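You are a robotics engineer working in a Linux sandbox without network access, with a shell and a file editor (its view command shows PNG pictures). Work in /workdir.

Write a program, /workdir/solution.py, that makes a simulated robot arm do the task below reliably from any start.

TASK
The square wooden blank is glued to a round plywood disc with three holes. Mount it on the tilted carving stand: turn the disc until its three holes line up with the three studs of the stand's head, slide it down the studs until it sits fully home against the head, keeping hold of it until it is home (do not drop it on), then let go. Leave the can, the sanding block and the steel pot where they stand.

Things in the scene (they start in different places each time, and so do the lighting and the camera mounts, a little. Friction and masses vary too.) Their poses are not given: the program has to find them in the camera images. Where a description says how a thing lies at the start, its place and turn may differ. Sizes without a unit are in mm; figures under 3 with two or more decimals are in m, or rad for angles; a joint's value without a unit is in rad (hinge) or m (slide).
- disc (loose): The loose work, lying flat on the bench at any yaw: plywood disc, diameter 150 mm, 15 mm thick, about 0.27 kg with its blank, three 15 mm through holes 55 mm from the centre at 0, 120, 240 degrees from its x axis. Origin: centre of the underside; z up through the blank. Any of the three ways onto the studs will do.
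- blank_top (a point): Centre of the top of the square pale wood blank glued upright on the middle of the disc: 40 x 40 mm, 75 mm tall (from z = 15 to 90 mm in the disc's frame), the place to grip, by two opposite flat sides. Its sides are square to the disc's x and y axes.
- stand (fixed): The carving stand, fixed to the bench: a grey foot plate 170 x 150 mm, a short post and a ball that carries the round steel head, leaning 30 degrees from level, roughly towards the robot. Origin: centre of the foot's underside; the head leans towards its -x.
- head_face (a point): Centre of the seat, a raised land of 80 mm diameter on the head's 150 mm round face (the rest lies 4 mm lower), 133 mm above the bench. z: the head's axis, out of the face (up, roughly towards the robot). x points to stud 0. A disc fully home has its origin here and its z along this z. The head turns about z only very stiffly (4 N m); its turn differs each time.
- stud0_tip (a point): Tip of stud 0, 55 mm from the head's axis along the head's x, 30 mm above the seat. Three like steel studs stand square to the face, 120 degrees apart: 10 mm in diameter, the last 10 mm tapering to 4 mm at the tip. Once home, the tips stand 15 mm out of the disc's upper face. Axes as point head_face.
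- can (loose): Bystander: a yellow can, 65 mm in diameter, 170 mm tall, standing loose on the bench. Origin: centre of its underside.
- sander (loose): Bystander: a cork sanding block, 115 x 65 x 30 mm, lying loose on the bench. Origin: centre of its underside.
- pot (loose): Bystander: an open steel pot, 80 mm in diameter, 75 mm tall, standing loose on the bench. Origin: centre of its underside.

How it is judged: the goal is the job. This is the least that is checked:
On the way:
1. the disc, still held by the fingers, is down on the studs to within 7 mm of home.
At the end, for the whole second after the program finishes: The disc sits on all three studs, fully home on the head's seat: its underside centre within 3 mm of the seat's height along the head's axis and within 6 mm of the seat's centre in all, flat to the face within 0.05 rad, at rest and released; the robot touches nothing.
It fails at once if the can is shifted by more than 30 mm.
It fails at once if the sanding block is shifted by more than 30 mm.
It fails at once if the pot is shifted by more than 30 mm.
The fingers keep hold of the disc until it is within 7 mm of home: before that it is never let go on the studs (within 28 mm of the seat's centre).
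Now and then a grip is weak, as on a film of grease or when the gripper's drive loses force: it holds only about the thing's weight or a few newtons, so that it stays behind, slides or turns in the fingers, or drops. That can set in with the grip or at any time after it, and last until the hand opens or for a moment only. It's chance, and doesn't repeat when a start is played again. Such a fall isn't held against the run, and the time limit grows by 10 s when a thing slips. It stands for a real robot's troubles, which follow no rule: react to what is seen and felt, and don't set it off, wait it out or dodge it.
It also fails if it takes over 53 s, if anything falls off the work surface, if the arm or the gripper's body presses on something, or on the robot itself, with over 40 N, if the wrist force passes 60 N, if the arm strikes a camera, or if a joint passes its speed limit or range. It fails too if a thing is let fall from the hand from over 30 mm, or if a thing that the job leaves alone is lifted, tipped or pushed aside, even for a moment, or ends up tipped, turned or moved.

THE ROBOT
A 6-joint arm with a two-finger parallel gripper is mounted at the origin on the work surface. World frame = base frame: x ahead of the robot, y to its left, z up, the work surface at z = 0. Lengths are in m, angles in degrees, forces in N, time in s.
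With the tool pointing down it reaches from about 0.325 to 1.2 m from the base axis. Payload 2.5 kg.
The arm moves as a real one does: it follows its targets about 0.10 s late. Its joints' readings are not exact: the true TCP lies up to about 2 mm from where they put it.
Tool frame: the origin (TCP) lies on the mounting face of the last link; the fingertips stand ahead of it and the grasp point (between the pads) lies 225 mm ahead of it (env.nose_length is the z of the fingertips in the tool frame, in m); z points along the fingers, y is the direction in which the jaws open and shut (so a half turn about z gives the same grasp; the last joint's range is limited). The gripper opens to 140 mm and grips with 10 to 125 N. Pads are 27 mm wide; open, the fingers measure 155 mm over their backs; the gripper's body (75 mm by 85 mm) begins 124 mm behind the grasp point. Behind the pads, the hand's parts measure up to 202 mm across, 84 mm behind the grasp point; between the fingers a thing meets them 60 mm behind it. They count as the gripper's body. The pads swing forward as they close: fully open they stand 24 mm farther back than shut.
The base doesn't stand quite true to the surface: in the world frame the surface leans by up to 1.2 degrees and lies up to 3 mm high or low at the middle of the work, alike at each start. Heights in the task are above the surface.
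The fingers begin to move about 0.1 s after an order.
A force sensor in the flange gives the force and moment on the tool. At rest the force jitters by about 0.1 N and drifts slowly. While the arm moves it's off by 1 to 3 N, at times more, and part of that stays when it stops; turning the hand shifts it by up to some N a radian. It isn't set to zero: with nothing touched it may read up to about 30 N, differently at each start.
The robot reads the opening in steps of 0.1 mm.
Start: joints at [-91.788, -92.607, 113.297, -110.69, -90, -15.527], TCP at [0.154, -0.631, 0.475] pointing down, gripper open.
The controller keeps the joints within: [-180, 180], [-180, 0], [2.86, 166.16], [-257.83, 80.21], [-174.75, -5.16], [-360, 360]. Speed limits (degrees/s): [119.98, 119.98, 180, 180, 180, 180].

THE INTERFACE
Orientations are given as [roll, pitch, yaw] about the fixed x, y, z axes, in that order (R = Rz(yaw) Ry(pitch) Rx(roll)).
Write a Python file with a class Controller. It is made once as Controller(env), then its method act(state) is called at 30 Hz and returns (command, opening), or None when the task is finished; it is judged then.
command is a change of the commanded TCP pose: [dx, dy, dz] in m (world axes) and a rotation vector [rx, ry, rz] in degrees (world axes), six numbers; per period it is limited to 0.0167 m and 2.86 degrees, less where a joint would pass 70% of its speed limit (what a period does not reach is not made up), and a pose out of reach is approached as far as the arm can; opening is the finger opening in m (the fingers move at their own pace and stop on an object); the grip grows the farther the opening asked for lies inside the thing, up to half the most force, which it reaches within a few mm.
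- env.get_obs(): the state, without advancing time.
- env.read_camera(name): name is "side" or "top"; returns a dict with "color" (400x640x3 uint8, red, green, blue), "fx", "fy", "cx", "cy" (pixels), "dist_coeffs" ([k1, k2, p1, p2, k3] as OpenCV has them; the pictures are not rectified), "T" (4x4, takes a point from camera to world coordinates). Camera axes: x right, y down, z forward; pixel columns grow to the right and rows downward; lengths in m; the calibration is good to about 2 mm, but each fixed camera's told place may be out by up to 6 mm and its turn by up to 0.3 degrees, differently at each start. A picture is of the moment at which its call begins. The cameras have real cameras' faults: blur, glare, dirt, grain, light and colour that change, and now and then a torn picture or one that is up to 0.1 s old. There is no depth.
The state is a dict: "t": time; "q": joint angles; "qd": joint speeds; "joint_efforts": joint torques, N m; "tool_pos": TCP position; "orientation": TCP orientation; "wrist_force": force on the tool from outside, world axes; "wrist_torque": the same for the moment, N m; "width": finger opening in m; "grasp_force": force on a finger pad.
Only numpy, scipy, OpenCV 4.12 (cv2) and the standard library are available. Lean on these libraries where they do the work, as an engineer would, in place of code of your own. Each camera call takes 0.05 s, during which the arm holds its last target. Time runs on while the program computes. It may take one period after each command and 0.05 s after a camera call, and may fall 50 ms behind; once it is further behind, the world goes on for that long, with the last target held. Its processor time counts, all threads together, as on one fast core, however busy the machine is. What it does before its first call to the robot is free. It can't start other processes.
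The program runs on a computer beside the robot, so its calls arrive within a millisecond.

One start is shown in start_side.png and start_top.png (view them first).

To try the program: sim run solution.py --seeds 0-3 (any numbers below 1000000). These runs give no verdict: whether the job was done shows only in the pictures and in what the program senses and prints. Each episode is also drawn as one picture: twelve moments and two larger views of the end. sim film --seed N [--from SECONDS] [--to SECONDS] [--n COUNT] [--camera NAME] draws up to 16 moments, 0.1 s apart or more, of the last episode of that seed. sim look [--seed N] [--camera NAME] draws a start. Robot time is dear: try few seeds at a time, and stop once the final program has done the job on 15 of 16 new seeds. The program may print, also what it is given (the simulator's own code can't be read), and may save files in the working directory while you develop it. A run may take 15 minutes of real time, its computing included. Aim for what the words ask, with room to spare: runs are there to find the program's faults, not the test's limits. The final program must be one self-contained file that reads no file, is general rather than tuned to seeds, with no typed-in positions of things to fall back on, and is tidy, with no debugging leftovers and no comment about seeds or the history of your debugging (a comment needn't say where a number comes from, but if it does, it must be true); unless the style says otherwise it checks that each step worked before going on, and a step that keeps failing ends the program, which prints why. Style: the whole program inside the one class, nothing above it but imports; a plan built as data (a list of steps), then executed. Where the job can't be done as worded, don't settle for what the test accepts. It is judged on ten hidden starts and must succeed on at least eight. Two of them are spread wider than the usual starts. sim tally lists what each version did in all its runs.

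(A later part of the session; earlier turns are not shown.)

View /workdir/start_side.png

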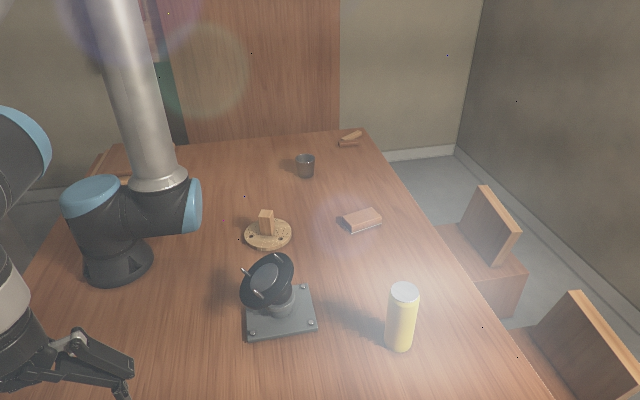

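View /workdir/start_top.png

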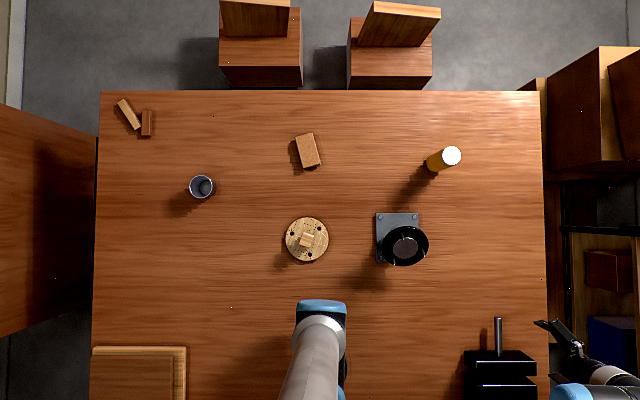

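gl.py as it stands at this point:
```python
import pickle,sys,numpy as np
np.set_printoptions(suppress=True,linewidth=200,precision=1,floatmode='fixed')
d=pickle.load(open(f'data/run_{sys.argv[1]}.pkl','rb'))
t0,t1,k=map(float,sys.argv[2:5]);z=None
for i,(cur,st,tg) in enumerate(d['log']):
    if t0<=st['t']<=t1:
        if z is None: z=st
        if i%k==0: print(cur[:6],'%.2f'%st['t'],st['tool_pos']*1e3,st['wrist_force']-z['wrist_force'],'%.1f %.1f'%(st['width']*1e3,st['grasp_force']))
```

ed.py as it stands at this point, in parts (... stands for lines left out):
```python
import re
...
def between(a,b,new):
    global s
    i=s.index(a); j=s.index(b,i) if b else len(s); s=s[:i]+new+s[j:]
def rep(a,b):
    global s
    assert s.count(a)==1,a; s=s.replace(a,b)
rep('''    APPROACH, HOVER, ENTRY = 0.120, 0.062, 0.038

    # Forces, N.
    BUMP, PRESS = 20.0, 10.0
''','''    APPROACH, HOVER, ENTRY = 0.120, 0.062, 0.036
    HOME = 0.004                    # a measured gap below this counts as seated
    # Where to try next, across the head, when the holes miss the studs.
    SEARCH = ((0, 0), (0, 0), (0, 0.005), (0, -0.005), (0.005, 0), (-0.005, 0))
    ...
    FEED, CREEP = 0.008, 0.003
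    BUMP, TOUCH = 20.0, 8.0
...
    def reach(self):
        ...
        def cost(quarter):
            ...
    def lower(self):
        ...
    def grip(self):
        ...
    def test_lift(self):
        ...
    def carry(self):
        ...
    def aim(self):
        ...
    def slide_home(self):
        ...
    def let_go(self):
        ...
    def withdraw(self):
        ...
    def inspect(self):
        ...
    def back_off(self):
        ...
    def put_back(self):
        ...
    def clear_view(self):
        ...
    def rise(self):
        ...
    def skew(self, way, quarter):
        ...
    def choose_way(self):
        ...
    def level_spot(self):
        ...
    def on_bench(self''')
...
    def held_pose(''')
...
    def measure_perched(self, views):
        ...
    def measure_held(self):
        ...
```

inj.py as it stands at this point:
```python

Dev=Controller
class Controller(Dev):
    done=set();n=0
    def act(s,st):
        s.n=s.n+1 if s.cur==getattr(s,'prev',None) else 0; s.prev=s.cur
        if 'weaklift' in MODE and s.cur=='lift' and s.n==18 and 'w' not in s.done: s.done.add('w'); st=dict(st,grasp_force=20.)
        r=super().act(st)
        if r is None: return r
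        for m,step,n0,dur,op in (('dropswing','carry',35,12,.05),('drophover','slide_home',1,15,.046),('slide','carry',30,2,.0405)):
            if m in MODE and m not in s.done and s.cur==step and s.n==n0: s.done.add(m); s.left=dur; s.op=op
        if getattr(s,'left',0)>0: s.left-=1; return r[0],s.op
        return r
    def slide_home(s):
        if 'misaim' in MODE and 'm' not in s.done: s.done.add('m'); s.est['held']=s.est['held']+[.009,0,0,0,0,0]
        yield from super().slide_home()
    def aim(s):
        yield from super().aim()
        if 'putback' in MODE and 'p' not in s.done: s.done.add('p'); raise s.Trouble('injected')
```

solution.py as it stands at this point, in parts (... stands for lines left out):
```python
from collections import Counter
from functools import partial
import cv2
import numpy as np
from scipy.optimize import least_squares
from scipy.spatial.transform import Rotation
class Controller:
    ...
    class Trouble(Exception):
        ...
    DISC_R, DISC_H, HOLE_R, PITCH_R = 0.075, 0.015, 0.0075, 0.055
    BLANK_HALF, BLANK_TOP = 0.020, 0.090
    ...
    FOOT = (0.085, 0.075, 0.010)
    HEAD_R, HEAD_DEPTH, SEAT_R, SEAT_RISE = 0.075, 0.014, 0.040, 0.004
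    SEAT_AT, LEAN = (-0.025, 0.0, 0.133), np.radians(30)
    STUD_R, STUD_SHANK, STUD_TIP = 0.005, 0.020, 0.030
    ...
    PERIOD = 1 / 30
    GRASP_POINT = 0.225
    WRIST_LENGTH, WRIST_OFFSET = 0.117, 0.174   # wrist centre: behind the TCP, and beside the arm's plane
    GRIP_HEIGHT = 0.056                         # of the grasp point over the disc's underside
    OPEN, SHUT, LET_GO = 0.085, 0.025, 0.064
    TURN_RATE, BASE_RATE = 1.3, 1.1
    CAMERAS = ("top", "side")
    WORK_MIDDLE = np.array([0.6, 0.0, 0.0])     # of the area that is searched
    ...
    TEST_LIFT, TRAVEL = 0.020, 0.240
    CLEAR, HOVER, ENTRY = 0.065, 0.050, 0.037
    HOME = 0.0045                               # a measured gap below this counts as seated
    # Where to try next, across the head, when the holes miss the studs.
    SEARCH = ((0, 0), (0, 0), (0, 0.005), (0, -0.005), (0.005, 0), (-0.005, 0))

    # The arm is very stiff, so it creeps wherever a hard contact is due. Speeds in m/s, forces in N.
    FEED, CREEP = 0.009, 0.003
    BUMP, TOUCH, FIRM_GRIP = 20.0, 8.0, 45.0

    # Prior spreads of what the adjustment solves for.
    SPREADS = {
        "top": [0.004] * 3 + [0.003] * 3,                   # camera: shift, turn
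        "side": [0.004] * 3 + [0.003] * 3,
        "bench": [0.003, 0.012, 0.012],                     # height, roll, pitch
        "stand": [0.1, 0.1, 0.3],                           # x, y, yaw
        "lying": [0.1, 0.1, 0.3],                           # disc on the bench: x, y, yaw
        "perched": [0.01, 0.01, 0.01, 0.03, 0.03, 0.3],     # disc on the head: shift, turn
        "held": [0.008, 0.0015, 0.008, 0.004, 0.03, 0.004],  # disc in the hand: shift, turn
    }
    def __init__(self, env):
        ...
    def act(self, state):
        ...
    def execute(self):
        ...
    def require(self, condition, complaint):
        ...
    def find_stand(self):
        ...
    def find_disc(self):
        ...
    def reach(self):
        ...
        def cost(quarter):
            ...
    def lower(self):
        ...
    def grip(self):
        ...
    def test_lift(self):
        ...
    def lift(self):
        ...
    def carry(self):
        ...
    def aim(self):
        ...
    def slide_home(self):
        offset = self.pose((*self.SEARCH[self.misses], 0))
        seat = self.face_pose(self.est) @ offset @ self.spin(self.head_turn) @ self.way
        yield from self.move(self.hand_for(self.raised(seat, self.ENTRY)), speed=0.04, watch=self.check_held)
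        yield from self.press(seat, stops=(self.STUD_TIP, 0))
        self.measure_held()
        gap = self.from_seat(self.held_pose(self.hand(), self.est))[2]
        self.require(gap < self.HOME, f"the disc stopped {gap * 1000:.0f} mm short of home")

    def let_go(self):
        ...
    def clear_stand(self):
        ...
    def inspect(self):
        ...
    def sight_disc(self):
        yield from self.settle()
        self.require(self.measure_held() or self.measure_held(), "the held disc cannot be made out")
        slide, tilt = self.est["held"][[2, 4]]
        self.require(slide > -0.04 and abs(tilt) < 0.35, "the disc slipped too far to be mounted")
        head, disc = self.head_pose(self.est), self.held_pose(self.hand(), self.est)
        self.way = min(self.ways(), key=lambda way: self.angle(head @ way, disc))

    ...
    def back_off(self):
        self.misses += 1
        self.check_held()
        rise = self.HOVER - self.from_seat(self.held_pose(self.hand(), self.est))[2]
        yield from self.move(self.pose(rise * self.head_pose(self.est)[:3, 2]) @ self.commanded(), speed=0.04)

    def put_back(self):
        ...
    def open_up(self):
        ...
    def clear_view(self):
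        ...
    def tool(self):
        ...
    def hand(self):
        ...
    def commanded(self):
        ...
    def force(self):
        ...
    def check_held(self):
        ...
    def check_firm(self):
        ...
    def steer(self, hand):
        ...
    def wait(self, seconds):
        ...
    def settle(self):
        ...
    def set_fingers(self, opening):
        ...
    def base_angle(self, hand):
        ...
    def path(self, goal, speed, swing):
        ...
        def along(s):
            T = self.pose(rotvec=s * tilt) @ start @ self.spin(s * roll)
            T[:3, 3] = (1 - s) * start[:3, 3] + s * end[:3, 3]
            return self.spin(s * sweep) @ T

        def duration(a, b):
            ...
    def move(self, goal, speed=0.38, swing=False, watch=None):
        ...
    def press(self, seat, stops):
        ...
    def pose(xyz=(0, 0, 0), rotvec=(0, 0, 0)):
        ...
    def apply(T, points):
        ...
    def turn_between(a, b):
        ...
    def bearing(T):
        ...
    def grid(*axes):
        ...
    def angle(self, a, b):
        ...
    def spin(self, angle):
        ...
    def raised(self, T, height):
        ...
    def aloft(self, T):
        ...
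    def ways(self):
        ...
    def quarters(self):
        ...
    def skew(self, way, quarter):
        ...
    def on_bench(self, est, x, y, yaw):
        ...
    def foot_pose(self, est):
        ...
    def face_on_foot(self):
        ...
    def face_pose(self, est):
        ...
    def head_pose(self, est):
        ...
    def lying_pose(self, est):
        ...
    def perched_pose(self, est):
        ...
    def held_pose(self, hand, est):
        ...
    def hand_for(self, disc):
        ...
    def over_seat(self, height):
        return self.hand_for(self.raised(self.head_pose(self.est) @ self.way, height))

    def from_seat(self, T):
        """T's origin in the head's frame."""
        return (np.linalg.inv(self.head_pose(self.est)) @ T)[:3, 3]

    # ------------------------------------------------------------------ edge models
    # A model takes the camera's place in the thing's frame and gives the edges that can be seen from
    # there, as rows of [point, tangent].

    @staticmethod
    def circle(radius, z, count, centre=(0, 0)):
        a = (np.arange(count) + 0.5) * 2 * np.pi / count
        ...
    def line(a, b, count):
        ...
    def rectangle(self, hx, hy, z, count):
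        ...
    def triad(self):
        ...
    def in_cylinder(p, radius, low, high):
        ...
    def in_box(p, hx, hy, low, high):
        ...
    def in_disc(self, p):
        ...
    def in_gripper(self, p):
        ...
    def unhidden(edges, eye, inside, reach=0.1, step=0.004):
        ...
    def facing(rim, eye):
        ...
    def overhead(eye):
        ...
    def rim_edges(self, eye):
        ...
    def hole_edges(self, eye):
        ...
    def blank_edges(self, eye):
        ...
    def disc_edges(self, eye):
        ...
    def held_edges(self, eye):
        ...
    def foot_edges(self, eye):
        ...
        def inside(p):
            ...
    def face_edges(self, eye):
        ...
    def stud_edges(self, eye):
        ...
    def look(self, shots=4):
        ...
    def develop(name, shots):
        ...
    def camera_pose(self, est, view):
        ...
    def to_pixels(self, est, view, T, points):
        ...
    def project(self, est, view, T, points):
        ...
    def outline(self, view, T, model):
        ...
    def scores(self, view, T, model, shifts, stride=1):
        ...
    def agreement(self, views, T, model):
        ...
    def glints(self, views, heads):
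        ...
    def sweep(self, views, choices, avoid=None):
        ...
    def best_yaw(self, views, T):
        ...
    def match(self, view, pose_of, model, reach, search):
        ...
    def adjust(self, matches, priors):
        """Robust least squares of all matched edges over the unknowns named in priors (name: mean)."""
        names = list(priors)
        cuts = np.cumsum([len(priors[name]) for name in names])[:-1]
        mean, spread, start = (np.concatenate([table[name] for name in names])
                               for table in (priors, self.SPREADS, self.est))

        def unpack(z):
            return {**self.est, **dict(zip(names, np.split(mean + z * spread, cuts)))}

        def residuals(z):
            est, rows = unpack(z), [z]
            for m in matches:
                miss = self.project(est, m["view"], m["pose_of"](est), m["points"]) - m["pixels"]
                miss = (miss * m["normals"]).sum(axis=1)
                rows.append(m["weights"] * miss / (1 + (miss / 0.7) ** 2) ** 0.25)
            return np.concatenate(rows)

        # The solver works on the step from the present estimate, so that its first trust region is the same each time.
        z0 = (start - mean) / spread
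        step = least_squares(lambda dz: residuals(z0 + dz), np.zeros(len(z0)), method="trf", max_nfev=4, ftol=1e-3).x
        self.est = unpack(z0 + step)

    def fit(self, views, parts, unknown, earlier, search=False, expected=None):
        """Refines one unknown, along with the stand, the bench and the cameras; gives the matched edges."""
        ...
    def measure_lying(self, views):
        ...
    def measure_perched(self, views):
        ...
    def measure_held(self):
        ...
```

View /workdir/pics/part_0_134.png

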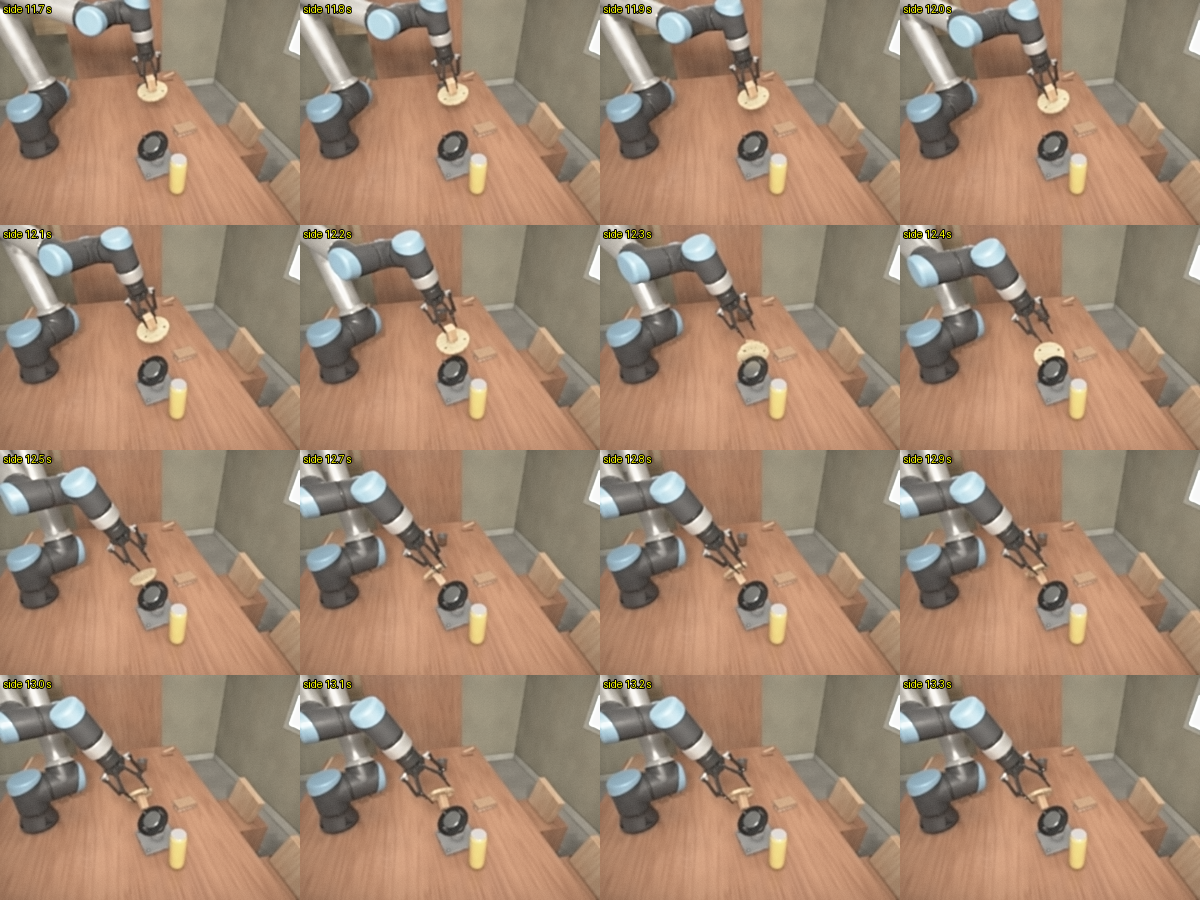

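```bash
cd /workdir; cat > ed3.py <<'E'
exec(open('ed.py').read().split("rep('''    APPROACH")[0])
rep('''            T = self.pose(rotvec=s * tilt) @ start @ self.spin(s * roll)
''','''            # A swing keeps the hand upright for most of the way: a disc that falls level tends to land level.
            lean = s if not swing else s ** 4 if end[2, 2] < start[2, 2] else 1 - (1 - s) ** 4
            T = self.pose(rotvec=lean * tilt) @ start @ self.spin(s * roll)
''')
rep('''        slide, tilt = self.est["held"][[2, 4]]
        self.require(slide > -0.04 and abs(tilt) < 0.35, "the disc slipped too far to be mounted")
''','''        self.require(abs(self.est["held"][4]) < 0.35, "the disc has turned too far in the fingers")
''')
rep('''        yield from self.move(self.hand_for(self.raised(seat, self.ENTRY)), speed=0.04, watch=self.check_held)
''','''        if self.gap() > self.STUD_SHANK:
            yield from self.move(self.hand_for(self.raised(seat, self.ENTRY)), speed=0.04, watch=self.check_held)
''')
rep('''        gap = self.from_seat(self.held_pose(self.hand(), self.est))[2]
        self.require(gap < self.HOME, f"the disc stopped {gap * 1000:.0f} mm short of home")''','''        self.require(self.gap() < self.HOME, f"the disc stopped {self.gap() * 1000:.0f} mm short of home")''')
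rep('''        rise = self.HOVER - self.from_seat(self.held_pose(self.hand(), self.est))[2]
        yield from self.move(self.pose(rise * self.head_pose(self.est)[:3, 2]) @ self.commanded(), speed=0.04)''','''        rise = (self.HOVER - self.gap()) * self.head_pose(self.est)[:3, 2]
        yield from self.move(self.pose(rise) @ self.commanded(), speed=0.04)''')
rep('''    # ------------------------------------------------------------------ edge''','''    def gap(self):
        """The held disc's height over the seat."""
        return self.from_seat(self.held_pose(self.hand(), self.est))[2]

    # ------------------------------------------------------------------ edge''')
rep('''        # The solver works on the step from the present estimate, so that its first trust region is the same each time.
''','')
open('solution.py','w').write(s)
E
python3 ed3.py; cat solution.py devtail.py > dev.py; cat >> inj.py <<'E'
    def inspect(s):
        yield from super().inspect()
        if 'redo' in MODE and 'r' not in s.done: s.done.add('r'); raise s.Trouble('injected')
E
i=134; for m in dropswing redo; do (cat dev.py inj.py; echo "MODE='$m'.split()") > inj_$i.py; echo "=== $m"; sim run inj_$i.py --seeds $i | grep -v 'fit stand'; i=$((i+1)); done
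```

```text
=== dropswing
seed 134: ran (21.0 s, 2.43 s of it while the program computed)
  peaks (forces smoothed over 0.04 s; joint_speed as a share of its limit): {'wrist_N': 5.15, 'joint_speed': 0.45}
  printed:
     find_stand  0.0-1.1 w140.0 gf0 
         fit lying [595.8 177.1] [77.7] [0.75, 0.62]
     find_disc   1.1-1.7 w140.0 gf0 
     reach       1.7-6.2 w85.0 gf0 
     lower       6.2-7.7 w85.0 gf0 
     grip        7.7-8.1 w39.1 gf62 
         fit held [-1.2  0.3  0.5] [-0.  -0.9 -0. ] [0.8, 0.62]
     test_lift   8.1-9.5 w39.1 gf62 
     lift        9.5-10.8 w39.1 gf62 
     carry       10.8-12.8 w25.0 gf0 seat [ -3.8 -37.8 108.9]
    12.8 s, carry: the disc is not in the fingers
     put_back    12.8-12.8 w25.0 gf0 
    12.8 s, put_back: the disc is not in the fingers
     open_up     12.8-13.3 w85.0 gf0 
     clear_stand 13.3-13.8 w85.0 gf0 
     clear_view  13.3-17.2 w85.0 gf0 
         fit lying [ 592.6 -101.3] [49.3] [0.1, 0.15]
         fit perched [-15.5   3.1  -3.6] [ -1.6   1.3 148.2] [0.02, 0.27]
     find_disc   17.2-18.0 w85.0 gf0 
    18.0 s, find_disc: no upright disc in sight
         fit lying [ 592.8 -101.6] [322.] [0.09, 0.16]
         fit perched [-16.9   3.1  -2.7] [-1.5  1.1 22.9] [0.04, 0.26]
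     find_disc   18.0-18.9 w85.0 gf0 
    18.9 s, find_disc: no upright disc in sight
         fit lying [ 594.1 -100.5] [169.8] [0.12, 0.16]
         fit perched [-16.7   3.1  -2.5] [-1.5  1.6 29.4] [0.02, 0.26]
     find_disc   18.9-19.7 w85.0 gf0 
    19.7 s, find_disc: no upright disc in sight
    Giving up: find_disc keeps failing.
    tag 53541_-347
seed 134 drawn, picture: /workdir/pics/film_65_134.png
1 run
=== redo
seed 135: stopped at 25.71 s: the program stopped with an error, or used up its computing time (25.71 s, 2.21 s of it while the program computed)
  peaks (forces smoothed over 0.04 s; joint_speed as a share of its limit): {'wrist_N': 14.35, 'joint_speed': 0.39}
  printed:
    Traceback (most recent call last):
      File "/workdir/inj_135.py", line 866, in act
        r=super().act(st)
      File "/workdir/inj_135.py", line 851, in act
        r=super().act(st)
      File "/workdir/inj_135.py", line 101, in act
        return next(self.run, None)
      File "/workdir/inj_135.py", line 112, in execute
        yield from step["do"]() or ()
      File "/workdir/inj_135.py", line 830, in g
        try: yield from f(*a,**k) or ()
             ^^^^^^^^^^^^^^^^^^^^^^^^^^
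      File "/workdir/inj_135.py", line 879, in inspect
        yield from super().inspect()
    TypeError: 'NoneType' object is not iterable
     find_stand  0.0-1.1 w140.0 gf0 
         fit lying [ 602.2 -185.7] [300.4] [0.75, 0.59]
     find_disc   1.1-1.7 w140.0 gf0 
     reach       1.7-5.3 w85.0 gf0 
     lower       5.3-6.7 w85.0 gf0 
     grip        6.7-7.2 w39.1 gf62 
         fit held [ 1.2 -0.4  1.5] [ 0.  -0.9  0. ] [0.39, 0.67]
     test_lift   7.2-8.6 w39.1 gf62 
     lift        8.6-9.9 w39.1 gf62 
         fit held [-1.   0.1  2.3] [-0.  -0.3  0. ] [0.76, 0.64]
     carry       9.9-14.0 w39.1 gf62 seat [-0.3  0.2 50. ]
         fit held [-1.  0.  2.] [-0.  -0.2  0. ] [0.76, 0.64]
     aim         14.0-14.8 w39.1 gf62 seat [-0.6  0.2 49.5]
         fit held [-1.5 -0.1  2.3] [-0.   0.1  0. ] [0.72, 0.65]
     slide_home  14.8-22.9 w39.1 gf63 seat [-0.4  0.5  1.7]
     let_go      22.9-23.3 w64.0 gf0 
     clear_stand 23.3-25.1 w64.0 gf0 
         fit perched [-3.1  0.6  0.7] [ 0.6  0.5 -0.5] [0.53, 0.57]
     inspect     25.1-25.7 w64.0 gf0 
seed 135 drawn, picture: /workdir/pics/film_66_135.png
1 run
```

```bash
cd /workdir; sim film --seed 134 --from 11.8 --to 13.3 --n 16 --camera top; sed -i 's/yield from super().inspect()/super().inspect()/' inj.py; (cat dev.py inj.py; echo "MODE=['redo']") > inj_135.py; sim run inj_135.py --seeds 135 | tail -32; ls -t pics | head -3
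```

```text
picture: /workdir/pics/part_1_134.png
         fit held [-1.3 -0.1  2.9] [-0.   0.4  0. ] [0.73, 0.65]
     slide_home  14.8-23.1 w39.3 gf50 seat [-0.5  0.5  1.5]
     let_go      23.1-23.4 w64.0 gf0 
     clear_stand 23.4-25.3 w64.0 gf0 
         fit perched [-3.   1.   0.8] [ 0.6  0.5 -0.2] [0.52, 0.56]
     inspect     25.3-25.8 w64.0 gf0 
    25.8 s, inspect: injected
     open_up     25.8-26.2 w85.0 gf0 
     clear_stand 26.2-26.7 w85.0 gf0 
     clear_view  26.2-30.3 w85.0 gf0 
         fit lying [471.7 391. ] [245.5] [0.13, 0.17]
         fit perched [-2.8  1.3  0.7] [ 0.8  0.3 -0.8] [0.62, 0.53]
     find_disc   30.3-31.1 w85.0 gf0 
     reach       31.1-34.9 w85.0 gf0 
     lower       34.9-36.3 w85.0 gf0 
     grip        36.3-36.8 w39.1 gf61 
     test_lift   36.8-36.8 w39.1 gf61 
     lift        36.8-39.9 w39.0 gf62 
         fit held [-0.9 -0.   0.7] [ 0.   0.2 -0. ] [0.74, 0.65]
     carry       39.9-41.0 w39.0 gf62 seat [-0.7  0.2 49.8]
         fit held [-1.  -0.   0.7] [ 0.   0.2 -0. ] [0.76, 0.64]
     aim         41.0-41.9 w39.0 gf62 seat [-0.4 -0.  49.7]
         fit held [-0.4  0.1  0.8] [ 0.  -0.1 -0. ] [0.73, 0.66]
     slide_home  41.9-50.0 w39.1 gf63 seat [-0.4  0.5  1.5]
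     let_go      50.0-50.4 w64.0 gf0 
     clear_stand 50.4-52.2 w64.0 gf0 
         fit perched [-3.   0.3  0.9] [ 0.7  0.4 -0.3] [0.54, 0.57]
     inspect     52.2-52.8 w64.0 gf0 
    The disc is home and released.
    tag 51504_-1444
seed 135 drawn, picture: /workdir/pics/film_67_135.png
1 run
film_67_135.png
part_1_134.png
film_66_135.png
```

View /workdir/pics/part_1_134.png

```bash
cd /workdir; python3 gl.py 51504_-1444 9 23.2 9; python3 gl.py 53541_-347 11.7 12.9 1
```

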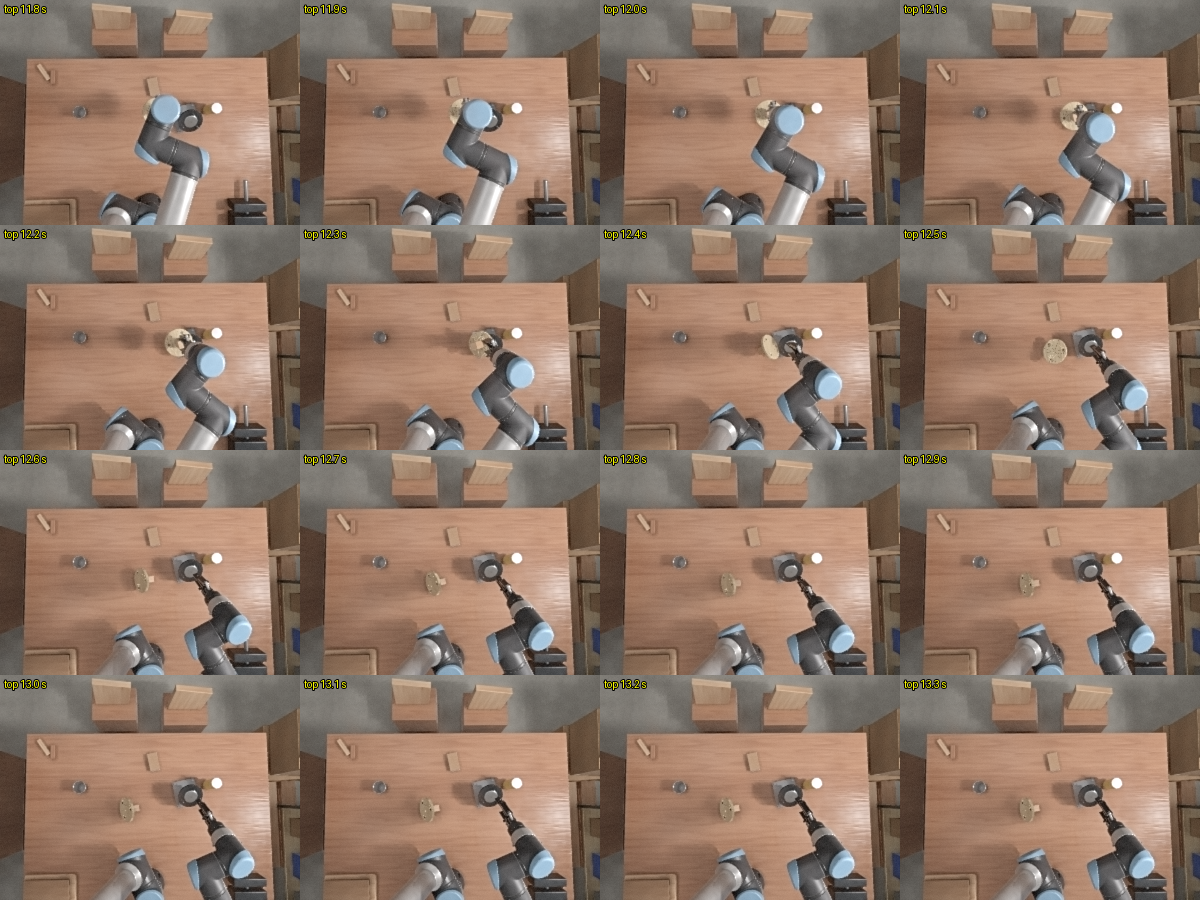

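```text
lift 9.01 [ 599.2 -189.8  315.2] [0.0 0.0 0.0] 39.3 50.2
lift 9.31 [ 599.6 -189.9  394.0] [ 0.9  1.4 -0.1] 39.3 50.2
lift 9.61 [ 599.7 -189.8  481.1] [ 0.7  0.2 -0.2] 39.3 50.2
lift 9.91 [ 599.6 -189.6  519.8] [-0.0  0.5  0.4] 39.3 50.2
carry 10.21 [ 599.8 -184.6  520.7] [ 0.6 -1.3  0.9] 39.3 50.2
carry 10.51 [ 597.5 -116.7  520.6] [ 0.5 -0.3  0.5] 39.3 50.3
carry 10.81 [574.4 -12.1 520.7] [ 2.8 -0.6 -0.7] 39.3 50.2
carry 11.11 [517.1  77.6 519.5] [ 2.8  2.1 -0.9] 39.3 50.2
carry 11.41 [423.5 132.2 509.2] [4.2 0.7 2.1] 39.3 50.2
carry 11.71 [343.0 146.1 485.6] [2.1 1.6 0.7] 39.3 50.2
carry 12.01 [332.4 146.5 481.3] [3.2 1.8 0.5] 39.3 50.2
carry 12.97 [332.4 146.5 480.6] [4.2 1.5 1.7] 39.3 50.2
carry 13.28 [332.2 146.6 464.7] [3.7 1.3 1.1] 39.3 50.2
carry 13.57 [331.7 146.8 435.4] [2.7 1.1 0.6] 39.3 50.2
carry 13.88 [331.4 146.9 416.4] [2.8 1.0 1.4] 39.3 50.2
slide_ 14.18 [331.4 146.9 414.8] [3.3 0.8 1.4] 39.3 50.2
slide_ 15.15 [332.4 147.3 413.1] [2.8 2.6 1.0] 39.3 50.2
slide_ 15.45 [337.0 149.2 405.3] [3.3 2.2 1.6] 39.3 50.2
slide_ 15.75 [337.6 149.5 404.2] [3.1 1.4 2.1] 39.3 50.2
slide_ 16.05 [338.1 149.7 403.4] [2.2 1.4 2.0] 39.3 50.2
slide_ 16.35 [339.1 150.0 401.6] [3.1 2.2 1.1] 39.3 50.2
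slide_ 16.65 [339.5 150.2 400.9] [3.0 2.1 1.6] 39.3 50.2
slide_ 16.95 [340.0 150.3 400.1] [3.0 1.6 1.5] 39.3 50.2
slide_ 17.25 [340.4 150.5 399.3] [3.0 1.5 0.8] 39.3 50.2
slide_ 17.55 [340.8 150.7 398.5] [3.5 1.6 0.8] 39.3 50.2
slide_ 17.85 [341.3 150.8 397.8] [3.1 1.7 1.1] 39.3 50.2
slide_ 18.15 [341.7 151.0 397.0] [2.9 1.0 1.6] 39.3 50.2
slide_ 18.45 [342.4 151.2 395.8] [2.8 1.0 0.7] 39.3 50.2
slide_ 18.75 [343.7 151.7 393.5] [2.4 1.6 0.7] 39.3 50.2
slide_ 19.05 [345.0 152.2 391.2] [2.5 1.4 1.5] 39.3 50.2
slide_ 19.35 [346.3 152.6 388.9] [2.9 2.2 0.7] 39.3 50.2
slide_ 19.65 [347.6 153.1 386.6] [2.8 1.4 1.0] 39.3 50.2
slide_ 19.95 [348.9 153.6 384.3] [3.5 1.6 1.5] 39.3 50.2
slide_ 20.25 [350.2 154.1 381.9] [3.0 1.4 1.9] 39.3 50.2
slide_ 20.55 [351.5 154.5 379.6] [3.2 2.1 1.7] 39.3 50.2
slide_ 20.85 [352.8 155.0 377.3] [3.1 1.4 2.5] 39.3 50.2
slide_ 21.15 [353.6 155.3 375.7] [3.5 1.8 2.0] 39.3 50.2
slide_ 21.45 [354.1 155.5 375.0] [3.3 2.0 1.7] 39.3 50.2
slide_ 21.75 [354.5 155.6 374.2] [2.9 2.0 1.8] 39.3 50.2
slide_ 22.05 [355.0 155.8 373.5] [1.4 0.2 3.7] 39.3 50.4
slide_ 22.35 [355.5 155.9 373.2] [-0.6 -1.4  7.3] 39.3 51.0
carry 11.70 [598.7 -11.8 520.6] [0.0 0.0 0.0] 39.1 61.8
carry 11.73 [596.5 -24.1 520.6] [-0.4  0.2 -1.6] 39.1 61.8
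carry 11.77 [593.8 -36.4 520.5] [ 0.0 -0.8 -1.9] 39.1 61.8
carry 11.80 [590.8 -48.6 520.4] [-0.8 -0.3 -1.9] 39.1 61.8
carry 11.83 [587.3 -60.7 520.3] [-1.0 -0.6 -2.3] 39.1 61.8
carry 11.87 [583.4 -72.6 520.2] [-1.6 -1.5 -2.3] 39.1 61.8
carry 11.90 [579.1 -84.4 520.1] [ 0.1 -1.3 -2.9] 39.1 61.8
carry 11.93 [574.3 -96.1 519.9] [ 0.2 -1.4 -0.3] 39.1 61.8
carry 11.97 [ 569.2 -107.6  519.7] [-0.0 -0.5 -0.3] 39.1 61.8
carry 12.00 [ 563.6 -118.8  519.4] [ 0.9 -0.9  1.5] 39.1 61.8
carry 12.03 [ 557.6 -129.9  519.0] [ 1.2 -1.5  0.1] 39.1 61.8
carry 12.07 [ 551.2 -140.8  518.6] [-0.4 -0.1 -0.2] 39.1 61.8
carry 12.10 [ 544.4 -151.4  518.0] [-0.3  0.5 -1.3] 39.1 61.8
carry 12.13 [ 537.3 -161.7  517.4] [-0.6  0.3 -1.4] 39.1 61.8
carry 12.17 [ 529.8 -171.9  516.7] [-1.3  0.0  2.0] 45.0 0.0
carry 12.20 [ 521.9 -181.7  515.9] [-0.2 -0.5  2.2] 49.5 0.0
carry 12.23 [ 513.7 -191.3  515.0] [-0.7 -1.4  2.5] 50.0 0.0
carry 12.27 [ 505.2 -200.6  513.8] [-0.5 -1.7  2.2] 50.0 0.0
carry 12.30 [ 496.5 -209.6  512.4] [ 0.2 -1.5  1.7] 50.0 0.0
carry 12.33 [ 487.4 -218.3  510.9] [-0.8 -0.6  2.9] 50.0 0.0
carry 12.37 [ 478.1 -226.8  509.2] [-0.3 -1.8  2.7] 50.0 0.0
carry 12.40 [ 468.7 -234.9  507.2] [-0.0 -1.3  2.0] 50.0 0.0
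carry 12.43 [ 459.1 -242.6  505.1] [-0.0 -0.8  2.6] 50.0 0.0
carry 12.47 [ 449.5 -249.9  502.7] [-1.0 -0.9  1.3] 50.0 0.0
carry 12.50 [ 440.0 -256.8  500.2] [-1.6 -1.4  0.4] 50.0 0.0
carry 12.53 [ 430.9 -263.0  497.7] [-1.8 -0.4  1.4] 50.0 0.0
carry 12.57 [ 422.4 -268.7  495.1] [-3.3 -2.6  2.2] 44.1 0.0
carry 12.60 [ 414.5 -273.6  492.5] [-2.6 -2.5  1.2] 36.0 0.0
carry 12.63 [ 407.5 -277.9  490.1] [-3.1 -2.2  1.8] 27.6 0.0
carry 12.67 [ 401.4 -281.4  488.0] [-3.7 -2.8  2.1] 25.3 0.0
carry 12.70 [ 396.5 -284.3  486.2] [-3.5 -3.3  1.5] 25.0 0.0
carry 12.73 [ 393.0 -286.3  484.9] [-1.5 -1.9  0.8] 25.0 0.0
open_u 12.77 [ 390.5 -287.7  484.0] [-2.1 -1.0  1.0] 25.0 0.0
open_u 12.80 [ 388.8 -288.6  483.3] [-2.9 -0.9  1.4] 25.0 0.0
open_u 12.83 [ 387.8 -289.1  483.0] [-2.2 -1.5  1.2] 25.0 0.0
open_u 12.87 [ 387.3 -289.4  482.8] [-1.7 -1.0  1.1] 25.0 0.0
open_u 12.90 [ 387.0 -289.5  482.7] [-1.2 -0.6  1.1] 30.9 0.0
```

```bash
cd /workdir; sed -i 's/FIRM_GRIP = 20.0, 8.0, 45.0/FIRM_GRIP = 20.0, 8.0, 55.0/' solution.py; cat solution.py devtail.py > dev.py; sed -i "s/'carry',35,12/'carry',14,12/" inj.py; (cat dev.py inj.py; echo "MODE=['dropswing']") > inj_134.py; sim run inj_134.py --seeds 134 | grep -v 'fit held'; sed -n 1,430p solution.py; awk 'length>120' solution.py
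```

```text
seed 134: ran (42.58 s, 2.62 s of it while the program computed)
  peaks (forces smoothed over 0.04 s; joint_speed as a share of its limit): {'wrist_N': 9.47, 'joint_speed': 0.45}
  printed:
         fit stand [ 575.7 -244.2] [11.4] [0.56, 0.73, 0.47, 0.85]
     find_stand  0.0-1.1 w140.0 gf0 
         fit lying [595.8 177.1] [77.7] [0.75, 0.62]
     find_disc   1.1-1.7 w140.0 gf0 
     reach       1.7-6.2 w85.0 gf0 
     lower       6.2-7.7 w85.0 gf0 
     grip        7.7-8.1 w39.1 gf62 
     test_lift   8.1-9.5 w39.1 gf62 
     lift        9.5-10.8 w39.1 gf62 
     carry       10.8-12.1 w25.0 gf0 seat [  99.1 -130.9   65. ]
    12.1 s, carry: the disc is not in the fingers
     put_back    12.1-12.1 w25.0 gf0 
    12.1 s, put_back: the disc is not in the fingers
     open_up     12.1-12.6 w85.0 gf0 
     clear_stand 12.6-13.1 w85.0 gf0 
     clear_view  12.6-16.3 w85.0 gf0 
         fit lying [635.3  13.2] [101.8] [0.75, 0.46]
     find_disc   16.3-16.9 w85.0 gf0 
     reach       16.9-21.0 w85.0 gf0 
     lower       21.0-22.4 w85.0 gf0 
     grip        22.4-22.9 w39.1 gf62 
     test_lift   22.9-24.4 w39.1 gf62 
     lift        24.4-25.7 w39.1 gf62 
     carry       25.7-29.5 w39.1 gf62 seat [ 0.3  0.1 50. ]
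     aim         29.5-30.3 w39.1 gf62 seat [ 0.1  0.3 49.6]
     slide_home  30.3-38.5 w39.1 gf63 seat [0.2 0.5 0.9]
     let_go      38.5-38.9 w64.0 gf0 
     clear_stand 38.9-40.7 w64.0 gf0 
         fit perched [0.5 2.9 0.9] [ 0.8 -0.5  0.3] [0.56, 0.7]
     inspect     40.7-41.3 w64.0 gf0 
    The disc is home and released.
    tag 53541_-347
seed 134 drawn, picture: /workdir/pics/film_68_134.png
1 run
from collections import Counter
from functools import partial

import cv2
import numpy as np
from scipy.optimize import least_squares
from scipy.spatial.transform import Rotation


class Controller:
    """Mounts the disc on the three studs of the carving stand.

    Edge models of the stand and the disc are fitted to both cameras in one adjustment, together with
    the cameras' mounting errors and the bench's lean. The held disc is measured again just above the
    studs, where those errors cancel, and is then slid home under force control.

    Poses are 4x4 matrices; lengths are in m, angles in rad. The arm is steered by the "hand" frame:
    the frame of a perfectly gripped disc, with z towards the wrist and y along the jaws' travel.
    """

    class Trouble(Exception):
        """A step did not have its effect."""

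    # The disc and its blank.
    DISC_R, DISC_H, HOLE_R, PITCH_R = 0.075, 0.015, 0.0075, 0.055
    BLANK_HALF, BLANK_TOP = 0.020, 0.090
    # The stand. The foot's thickness, the head's depth and the seat's x were measured in pictures.
    FOOT = (0.085, 0.075, 0.010)
    HEAD_R, HEAD_DEPTH, SEAT_R, SEAT_RISE = 0.075, 0.014, 0.040, 0.004
    SEAT_AT, LEAN = (-0.025, 0.0, 0.133), np.radians(30)
    STUD_R, STUD_SHANK, STUD_TIP = 0.005, 0.020, 0.030

    # The robot.
    PERIOD = 1 / 30
    GRASP_POINT = 0.225
    WRIST_LENGTH, WRIST_OFFSET = 0.117, 0.174   # wrist centre: behind the TCP, and beside the arm's plane
    GRIP_HEIGHT = 0.056                         # of the grasp point over the disc's underside
    OPEN, SHUT, LET_GO = 0.085, 0.025, 0.064
    TURN_RATE, BASE_RATE = 1.3, 1.1
    CAMERAS = ("top", "side")
    WORK_MIDDLE = np.array([0.6, 0.0, 0.0])     # of the area that is searched

    # Heights of the disc's underside: over the bench, then along the head's axis.
    TEST_LIFT, TRAVEL = 0.020, 0.240
    CLEAR, HOVER, ENTRY = 0.065, 0.050, 0.037
    HOME = 0.0045                               # a measured gap below this counts as seated
    # Where to try next, across the head, when the holes miss the studs.
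    SEARCH = ((0, 0), (0, 0), (0, 0.005), (0, -0.005), (0.005, 0), (-0.005, 0))

    # The arm is very stiff, so it creeps wherever a hard contact is due. Speeds in m/s, forces in N.
    FEED, CREEP = 0.009, 0.003
    BUMP, TOUCH, FIRM_GRIP = 20.0, 8.0, 55.0

    # Prior spreads of what the adjustment solves for.
    SPREADS = {
        "top": [0.004] * 3 + [0.003] * 3,                   # camera: shift, turn
        "side": [0.004] * 3 + [0.003] * 3,
        "bench": [0.003, 0.012, 0.012],                     # height, roll, pitch
        "stand": [0.1, 0.1, 0.3],                           # x, y, yaw
        "lying": [0.1, 0.1, 0.3],                           # disc on the bench: x, y, yaw
        "perched": [0.01, 0.01, 0.01, 0.03, 0.03, 0.3],     # disc on the head: shift, turn
        "held": [0.008, 0.0015, 0.008, 0.004, 0.03, 0.004],  # disc in the hand: shift, turn
    }

    def __init__(self, env):
        cv2.setNumThreads(1)
        self.env = env
        self.tool_to_hand = self.pose((0, 0, self.GRASP_POINT + self.GRIP_HEIGHT), (0, np.pi, 0))
        self.est = {name: np.zeros(len(spread)) for name, spread in self.SPREADS.items()}
        self.stand_matches = []     # the stand's edges as first seen, part of every later adjustment
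        self.head_turn = 0.0
        self.quarter = np.eye(4)    # the disc's turn in the hand
        self.way = np.eye(4)        # the disc's turn on the head
        self.grasp = None           # the hand's pose round the blank
        self.spot = None            # the last such pose on the bench
        self.on_stand = False
        self.misses = 0
        self.opening = self.OPEN

        self.start_over = dict(recover=[self.open_up, self.clear_view], resume=self.find_disc)
        grip_again = dict(recover=[self.put_back], resume=self.lower)
        self.plan = [
            dict(do=self.find_stand, tries=3),
            dict(do=self.find_disc, tries=3),
            dict(do=self.reach, tries=2, **self.start_over),
            dict(do=self.lower, tries=2, **self.start_over),
            dict(do=self.grip, tries=3, **self.start_over),
            dict(do=self.test_lift, tries=6, **grip_again),
            dict(do=self.lift, tries=4, **grip_again),
            dict(do=self.carry, tries=3, **grip_again),
            dict(do=self.aim, tries=3, **grip_again),
            dict(do=self.slide_home, tries=len(self.SEARCH), recover=[self.back_off], resume=self.aim),
            dict(do=self.let_go, tries=2),
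            dict(do=self.clear_stand, tries=2),
            dict(do=self.inspect, tries=2, **self.start_over),
        ]
        self.run = self.execute()

    def act(self, state):
        self.state = state
        return next(self.run, None)

    def execute(self):
        """Works through the plan. After a failed step its recovery is run, and the plan resumes where it says."""
        self.target, self.parked = self.tool(), self.hand()
        order = [step["do"] for step in self.plan]
        queue, failures = list(self.plan), Counter()
        while queue:
            step = queue.pop(0)
            name = step["do"].__name__
            try:
                yield from step["do"]() or ()
            except self.Trouble as trouble:
                print(f"{self.env.get_obs()['t']:.1f} s, {name}: {trouble}")
                failures[name] += 1
                if failures[name] >= step["tries"]:
                    print(f"Giving up: {name} keeps failing.")
                    return
                queue = [dict(do=action, tries=3, **self.start_over) for action in step.get("recover", [])]
                queue += self.plan[order.index(step.get("resume", step["do"])):]
        print("The disc is home and released.")

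    def require(self, condition, complaint):
        if not condition:
            raise self.Trouble(complaint)

    # ------------------------------------------------------------------ steps

    def find_stand(self):
        views = self.look()
        yaws = np.radians(np.arange(-60, 61, 12))
        feet = [self.on_bench(self.est, *self.WORK_MIDDLE[:2], yaw) for yaw in yaws]
        choices = [[(T, self.foot_edges), (T @ self.face_on_foot(), self.face_edges)] for T in feet]
        best, place = self.sweep(views, choices)
        self.est["stand"] = np.array([*place, yaws[best]])
        parts = [(self.foot_pose, self.foot_edges), (self.face_pose, self.face_edges)]
        self.fit(views, parts, "stand", [], search=True)
        self.stand_matches = self.fit(views, parts, "stand", [])
        face = self.face_pose(self.est)
        self.require(self.agreement(views, face, self.face_edges) > 0.3, "no stand in sight")

        # The studs show by their outlines and by the glints on their tips.
        turns = np.radians(np.arange(0, 120, 1.0))
        heads = [face @ self.spin(turn) for turn in turns]
        fits = [self.agreement(views, head, self.stud_edges) for head in heads] + self.glints(views, heads)
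        self.head_turn = turns[fits.argmax()]
        self.require(fits.max() > 0.2, "the studs cannot be made out")

    def find_disc(self):
        """Looks for the disc on the bench and, in case it was left there, on the stand's head."""
        views = self.look()
        seen = self.measure_lying(views)
        self.disc, self.on_stand = self.lying_pose(self.est), False
        if seen < 0.5 and self.spot is not None:
            seen_on_stand = self.measure_perched(views)
            if seen_on_stand > seen:
                seen, self.disc, self.on_stand = seen_on_stand, self.perched_pose(self.est), True
        self.require(seen > 0.25, "no upright disc in sight")

    def reach(self):
        """Brings the hand over the blank, turned for the pair of sides that suits the mounting."""
        hand = self.hand()
        relaxed = self.spin(self.bearing(self.disc) - self.bearing(hand)) @ hand
        to_stand = (self.head_pose(self.est) - self.disc)[:2, 3]
        cramped = not self.on_stand and np.linalg.norm(to_stand) < 0.19

        def cost(quarter):
            grasp = self.disc @ quarter.T
            skew = min(self.skew(way, quarter) for way in self.ways())
            return 10 * skew + self.angle(grasp, relaxed) + 300 * cramped * abs(grasp[:2, 1] @ to_stand)

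        self.quarter = min(self.quarters(), key=cost)
        self.grasp = self.disc @ self.quarter.T
        if not self.on_stand:
            self.spot = self.grasp
        over_blank = self.raised(self.grasp, self.CLEAR)
        yield from self.move(self.aloft(over_blank), swing=True)
        yield from self.settle()
        yield from self.move(over_blank)

    def lower(self):
        yield from self.move(self.grasp, speed=0.1)
        yield from self.settle()

    def grip(self):
        self.est["held"] = np.zeros(6)
        yield from self.set_fingers(self.SHUT)
        width = self.state["width"]
        self.require(abs(width - 2 * self.BLANK_HALF) < 0.005,
                     f"the fingers closed to {width * 1000:.0f} mm, not on the blank's sides")

    def test_lift(self):
        if self.on_stand:
            return
        yield from self.move(self.raised(self.grasp, self.TEST_LIFT), speed=0.08, watch=self.check_held)
        yield from self.settle()
        self.measure_held()
        self.require(self.est["held"][2] > -0.008 and abs(self.est["held"][4]) < 0.1, "the disc slipped in the fingers")
        self.check_firm()

    def lift(self):
        if self.on_stand:
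            yield from self.move(self.raised(self.grasp, self.HOVER), speed=0.02, watch=self.check_held)
        else:
            yield from self.move(self.aloft(self.grasp), speed=0.3, watch=self.check_firm)

    def carry(self):
        if not self.on_stand:
            self.way = min(self.ways(), key=lambda way: self.skew(way, self.quarter))
            yield from self.move(self.aloft(self.over_seat(self.HOVER)), swing=True, watch=self.check_held)
        yield from self.sight_disc()
        yield from self.move(self.over_seat(self.HOVER), speed=0.1, watch=self.check_held)

    def aim(self):
        """Measures the held disc next to the head, where the cameras' and the arm's errors are the same for both."""
        yield from self.sight_disc()

    def slide_home(self):
        offset = self.pose((*self.SEARCH[self.misses], 0))
        seat = self.face_pose(self.est) @ offset @ self.spin(self.head_turn) @ self.way
        if self.gap() > self.STUD_SHANK:
            yield from self.move(self.hand_for(self.raised(seat, self.ENTRY)), speed=0.04, watch=self.check_held)
        yield from self.press(seat, stops=(self.STUD_TIP, 0))
        self.measure_held()
        self.require(self.gap() < self.HOME, f"the disc stopped {self.gap() * 1000:.0f} mm short of home")

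    def let_go(self):
        yield from self.set_fingers(self.LET_GO)
        self.require(self.state["width"] > self.LET_GO - 0.005, "the fingers did not open")

    def clear_stand(self):
        """Rises to the travelling height; close over the head, along its axis first."""
        x, y, height = self.from_seat(self.hand())
        if np.hypot(x, y) < self.HEAD_R and -self.CLEAR < height < self.CLEAR:
            yield from self.move(self.raised(self.hand(), self.CLEAR - height), speed=0.12)
        yield from self.move(self.aloft(self.commanded()), speed=0.25)
        yield from self.settle()

    def inspect(self):
        self.require(self.measure_perched(self.look()) > 0.25, "the disc is not on the stand")
        x, y, gap = self.est["perched"][:3]
        self.require(gap < self.HOME and np.hypot(x, y) < 0.007, "the disc is not home")

    def sight_disc(self):
        yield from self.settle()
        self.require(self.measure_held() or self.measure_held(), "the held disc cannot be made out")
        self.require(abs(self.est["held"][4]) < 0.35, "the disc has turned too far in the fingers")
        head, disc = self.head_pose(self.est), self.held_pose(self.hand(), self.est)
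        self.way = min(self.ways(), key=lambda way: self.angle(head @ way, disc))

    # ------------------------------------------------------------------ recoveries

    def back_off(self):
        self.misses += 1
        self.check_held()
        rise = (self.HOVER - self.gap()) * self.head_pose(self.est)[:3, 2]
        yield from self.move(self.pose(rise) @ self.commanded(), speed=0.04)

    def put_back(self):
        """Sets the disc down where it was picked from the bench, and opens the fingers."""
        self.check_held()
        place = self.spot @ self.quarter
        if np.linalg.norm((self.hand() - place)[:2, 3]) > 0.05:
            yield from self.clear_stand()
            yield from self.move(self.aloft(self.spot), swing=True, watch=self.check_held)
        if (self.commanded() - place)[2, 3] > 1.1 * self.TEST_LIFT:
            height = min((self.commanded() - place)[2, 3], self.CLEAR)
            yield from self.move(self.raised(self.spot, height), speed=0.25, watch=self.check_held)
            yield from self.settle()
            self.measure_held()
        if (self.held_pose(self.hand(), self.est) - place)[2, 3] > 0.006:
            yield from self.move(self.hand_for(self.raised(place, 0.006)), speed=0.06, watch=self.check_held)
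            yield from self.press(place, stops=(0,))
        yield from self.open_up()
        self.grasp, self.on_stand = self.spot, False

    def open_up(self):
        yield from self.set_fingers(self.OPEN)

    def clear_view(self):
        yield from self.clear_stand()
        yield from self.move(self.parked, swing=True)
        yield from self.settle()

    # ------------------------------------------------------------------ motion

    def tool(self):
        roll, pitch, yaw = np.radians(self.state["orientation"])
        return (self.pose(self.state["tool_pos"], (0, 0, yaw))
                @ self.pose(rotvec=(0, pitch, 0)) @ self.pose(rotvec=(roll, 0, 0)))

    def hand(self):
        return self.tool() @ self.tool_to_hand

    def commanded(self):
        return self.target @ self.tool_to_hand

    def force(self):
        return np.array(self.state["wrist_force"])

    def check_held(self):
        self.require(self.state["width"] > self.SHUT + 0.005, "the disc is not in the fingers")

    def check_firm(self):
        self.check_held()
        self.require(self.state["grasp_force"] > self.FIRM_GRIP, "the grip has gone weak")

    def steer(self, hand):
        """The command that takes the arm's target to this hand pose."""
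        tool = hand @ np.linalg.inv(self.tool_to_hand)
        command = np.r_[tool[:3, 3] - self.target[:3, 3], np.degrees(self.turn_between(self.target, tool))]
        self.target = tool
        return command, self.opening

    def wait(self, seconds):
        for _ in range(round(seconds / self.PERIOD)):
            yield np.zeros(6), self.opening

    def settle(self):
        """Waits for the arm to stop. If the arm's controller cut a move short, the target is taken from the arm."""
        yield from self.wait(0.2)
        for _ in range(20):
            if np.abs(self.state["qd"]).max() < 0.6:
                break
            yield from self.wait(self.PERIOD)
        tool = self.tool()
        if np.linalg.norm((tool - self.target)[:3, 3]) > 0.003 or self.angle(tool, self.target) > 0.01:
            self.target = tool

    def set_fingers(self, opening):
        self.opening = opening
        yield from self.wait(0.25)
        for _ in range(20):
            width = self.state["width"]
            yield from self.wait(0.1)
            if abs(self.state["width"] - width) < 0.0003:
                break

    def base_angle(self, hand):
        wrist = self.raised(hand, self.GRIP_HEIGHT + self.GRASP_POINT + self.WRIST_LENGTH)
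        return self.bearing(wrist) - np.arcsin(min(self.WRIST_OFFSET / np.linalg.norm(wrist[:2, 3]), 1))

    def path(self, goal, speed, swing):
        """The hand's poses, one per period, on a line or (swing) an arc round the base to goal."""
        start = self.commanded()
        sweep = self.bearing(goal) - self.bearing(start) if swing else 0.0
        end = self.spin(-sweep) @ goal
        tilt = Rotation.align_vectors(end[:3, 2], start[:3, 2])[0].as_rotvec()
        roll = self.turn_between(self.pose(rotvec=tilt) @ start, end) @ end[:3, 2]

        def along(s):
            # A swing keeps the hand upright for most of the way: a disc that falls level tends to land level.
            lean = s if not swing else s ** 4 if end[2, 2] < start[2, 2] else 1 - (1 - s) ** 4
            T = self.pose(rotvec=lean * tilt) @ start @ self.spin(s * roll)
            T[:3, 3] = (1 - s) * start[:3, 3] + s * end[:3, 3]
            return self.spin(s * sweep) @ T

        def duration(a, b):
            travel = np.linalg.norm(((b - a) @ np.linalg.inv(self.tool_to_hand))[:3, 3])
            base = abs(self.base_angle(b) - self.base_angle(a))
            return max(travel / speed, self.angle(a, b) / self.TURN_RATE, base / self.BASE_RATE, 0.005)

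        # Paced by whichever limit binds, then smoothed in time.
        knots = np.linspace(0, 1, 21)
        poses = [along(s) for s in knots]
        times = np.cumsum([0] + [duration(a, b) for a, b in zip(poses, poses[1:])])
        progress = np.interp(np.arange(0, times[-1] + self.PERIOD, self.PERIOD), times, knots)
        ramp = np.hanning(round(min(times[-1], 0.5) / self.PERIOD) + 5)[1:-1]
        return [along(s) for s in np.cumsum(np.convolve(np.diff(progress), ramp / ramp.sum()))]

    def move(self, goal, speed=0.38, swing=False, watch=None):
        """Moves the hand to goal. At a bump it backs away; if watch complains it brakes."""
        poses = self.path(goal, speed, swing)
        usual = self.force()
        for i, pose in enumerate(poses):
            yield self.steer(pose)
            if np.linalg.norm(self.force() - usual) > self.BUMP:
                for earlier in poses[max(i - 8, 0):i][::-1]:
                    yield self.steer(earlier)
                raise self.Trouble("the hand bumped into something")
            usual += 0.03 * (self.force() - usual)
            try:
                if watch:
                    watch()
            except self.Trouble:
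                for later in poses[i + 1:i + 3]:
                    yield self.steer(later)
                    yield from self.wait(self.PERIOD)
                raise

    def press(self, seat, stops):
        """Feeds the disc down seat's z, giving way sideways, until something stops it or it is past the seat.

        stops are the heights over the seat at which it may meet something hard.
        """
        axis = seat[:3, 2]
        yield from self.settle()
        readings = []
        for _ in range(3):
            yield from self.wait(self.PERIOD)
            readings.append(self.force())
        zero = np.mean(readings, axis=0)
        hand = self.commanded()
        stalled = 0.0
        for _ in range(round(12 / self.PERIOD)):
            height = (self.held_pose(hand, self.est) - seat)[:3, 3] @ axis
            force = self.force() - zero
            push = force @ axis
            side = force - push * axis
            size = np.linalg.norm(side)
            stalled = stalled + self.PERIOD if push > 0.7 * self.TOUCH else max(stalled - self.PERIOD, 0)
            if stalled > (0.2 if height < self.HOME else 1.2) or height < -0.004:
                break
            speed = self.CREEP if any(-0.002 < height - stop < 0.0045 for stop in stops) else self.FEED
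            feed = speed * np.clip(2 - 2 * push / self.TOUCH, 0, 1) - self.CREEP * (push > 2.5 * self.TOUCH)
            give = side / max(size, 1e-6) * min(0.0005 * max(size - 3.0, 0), 0.005)
            hand[:3, 3] += (give - feed * axis) * self.PERIOD
            yield self.steer(hand)

    # ------------------------------------------------------------------ frames

    @staticmethod
    def pose(xyz=(0, 0, 0), rotvec=(0, 0, 0)):
        T = np.eye(4)
        T[:3, :3] = cv2.Rodrigues(np.array(rotvec, float))[0]
        T[:3, 3] = xyz
        return T

    @staticmethod
    def apply(T, points):
```

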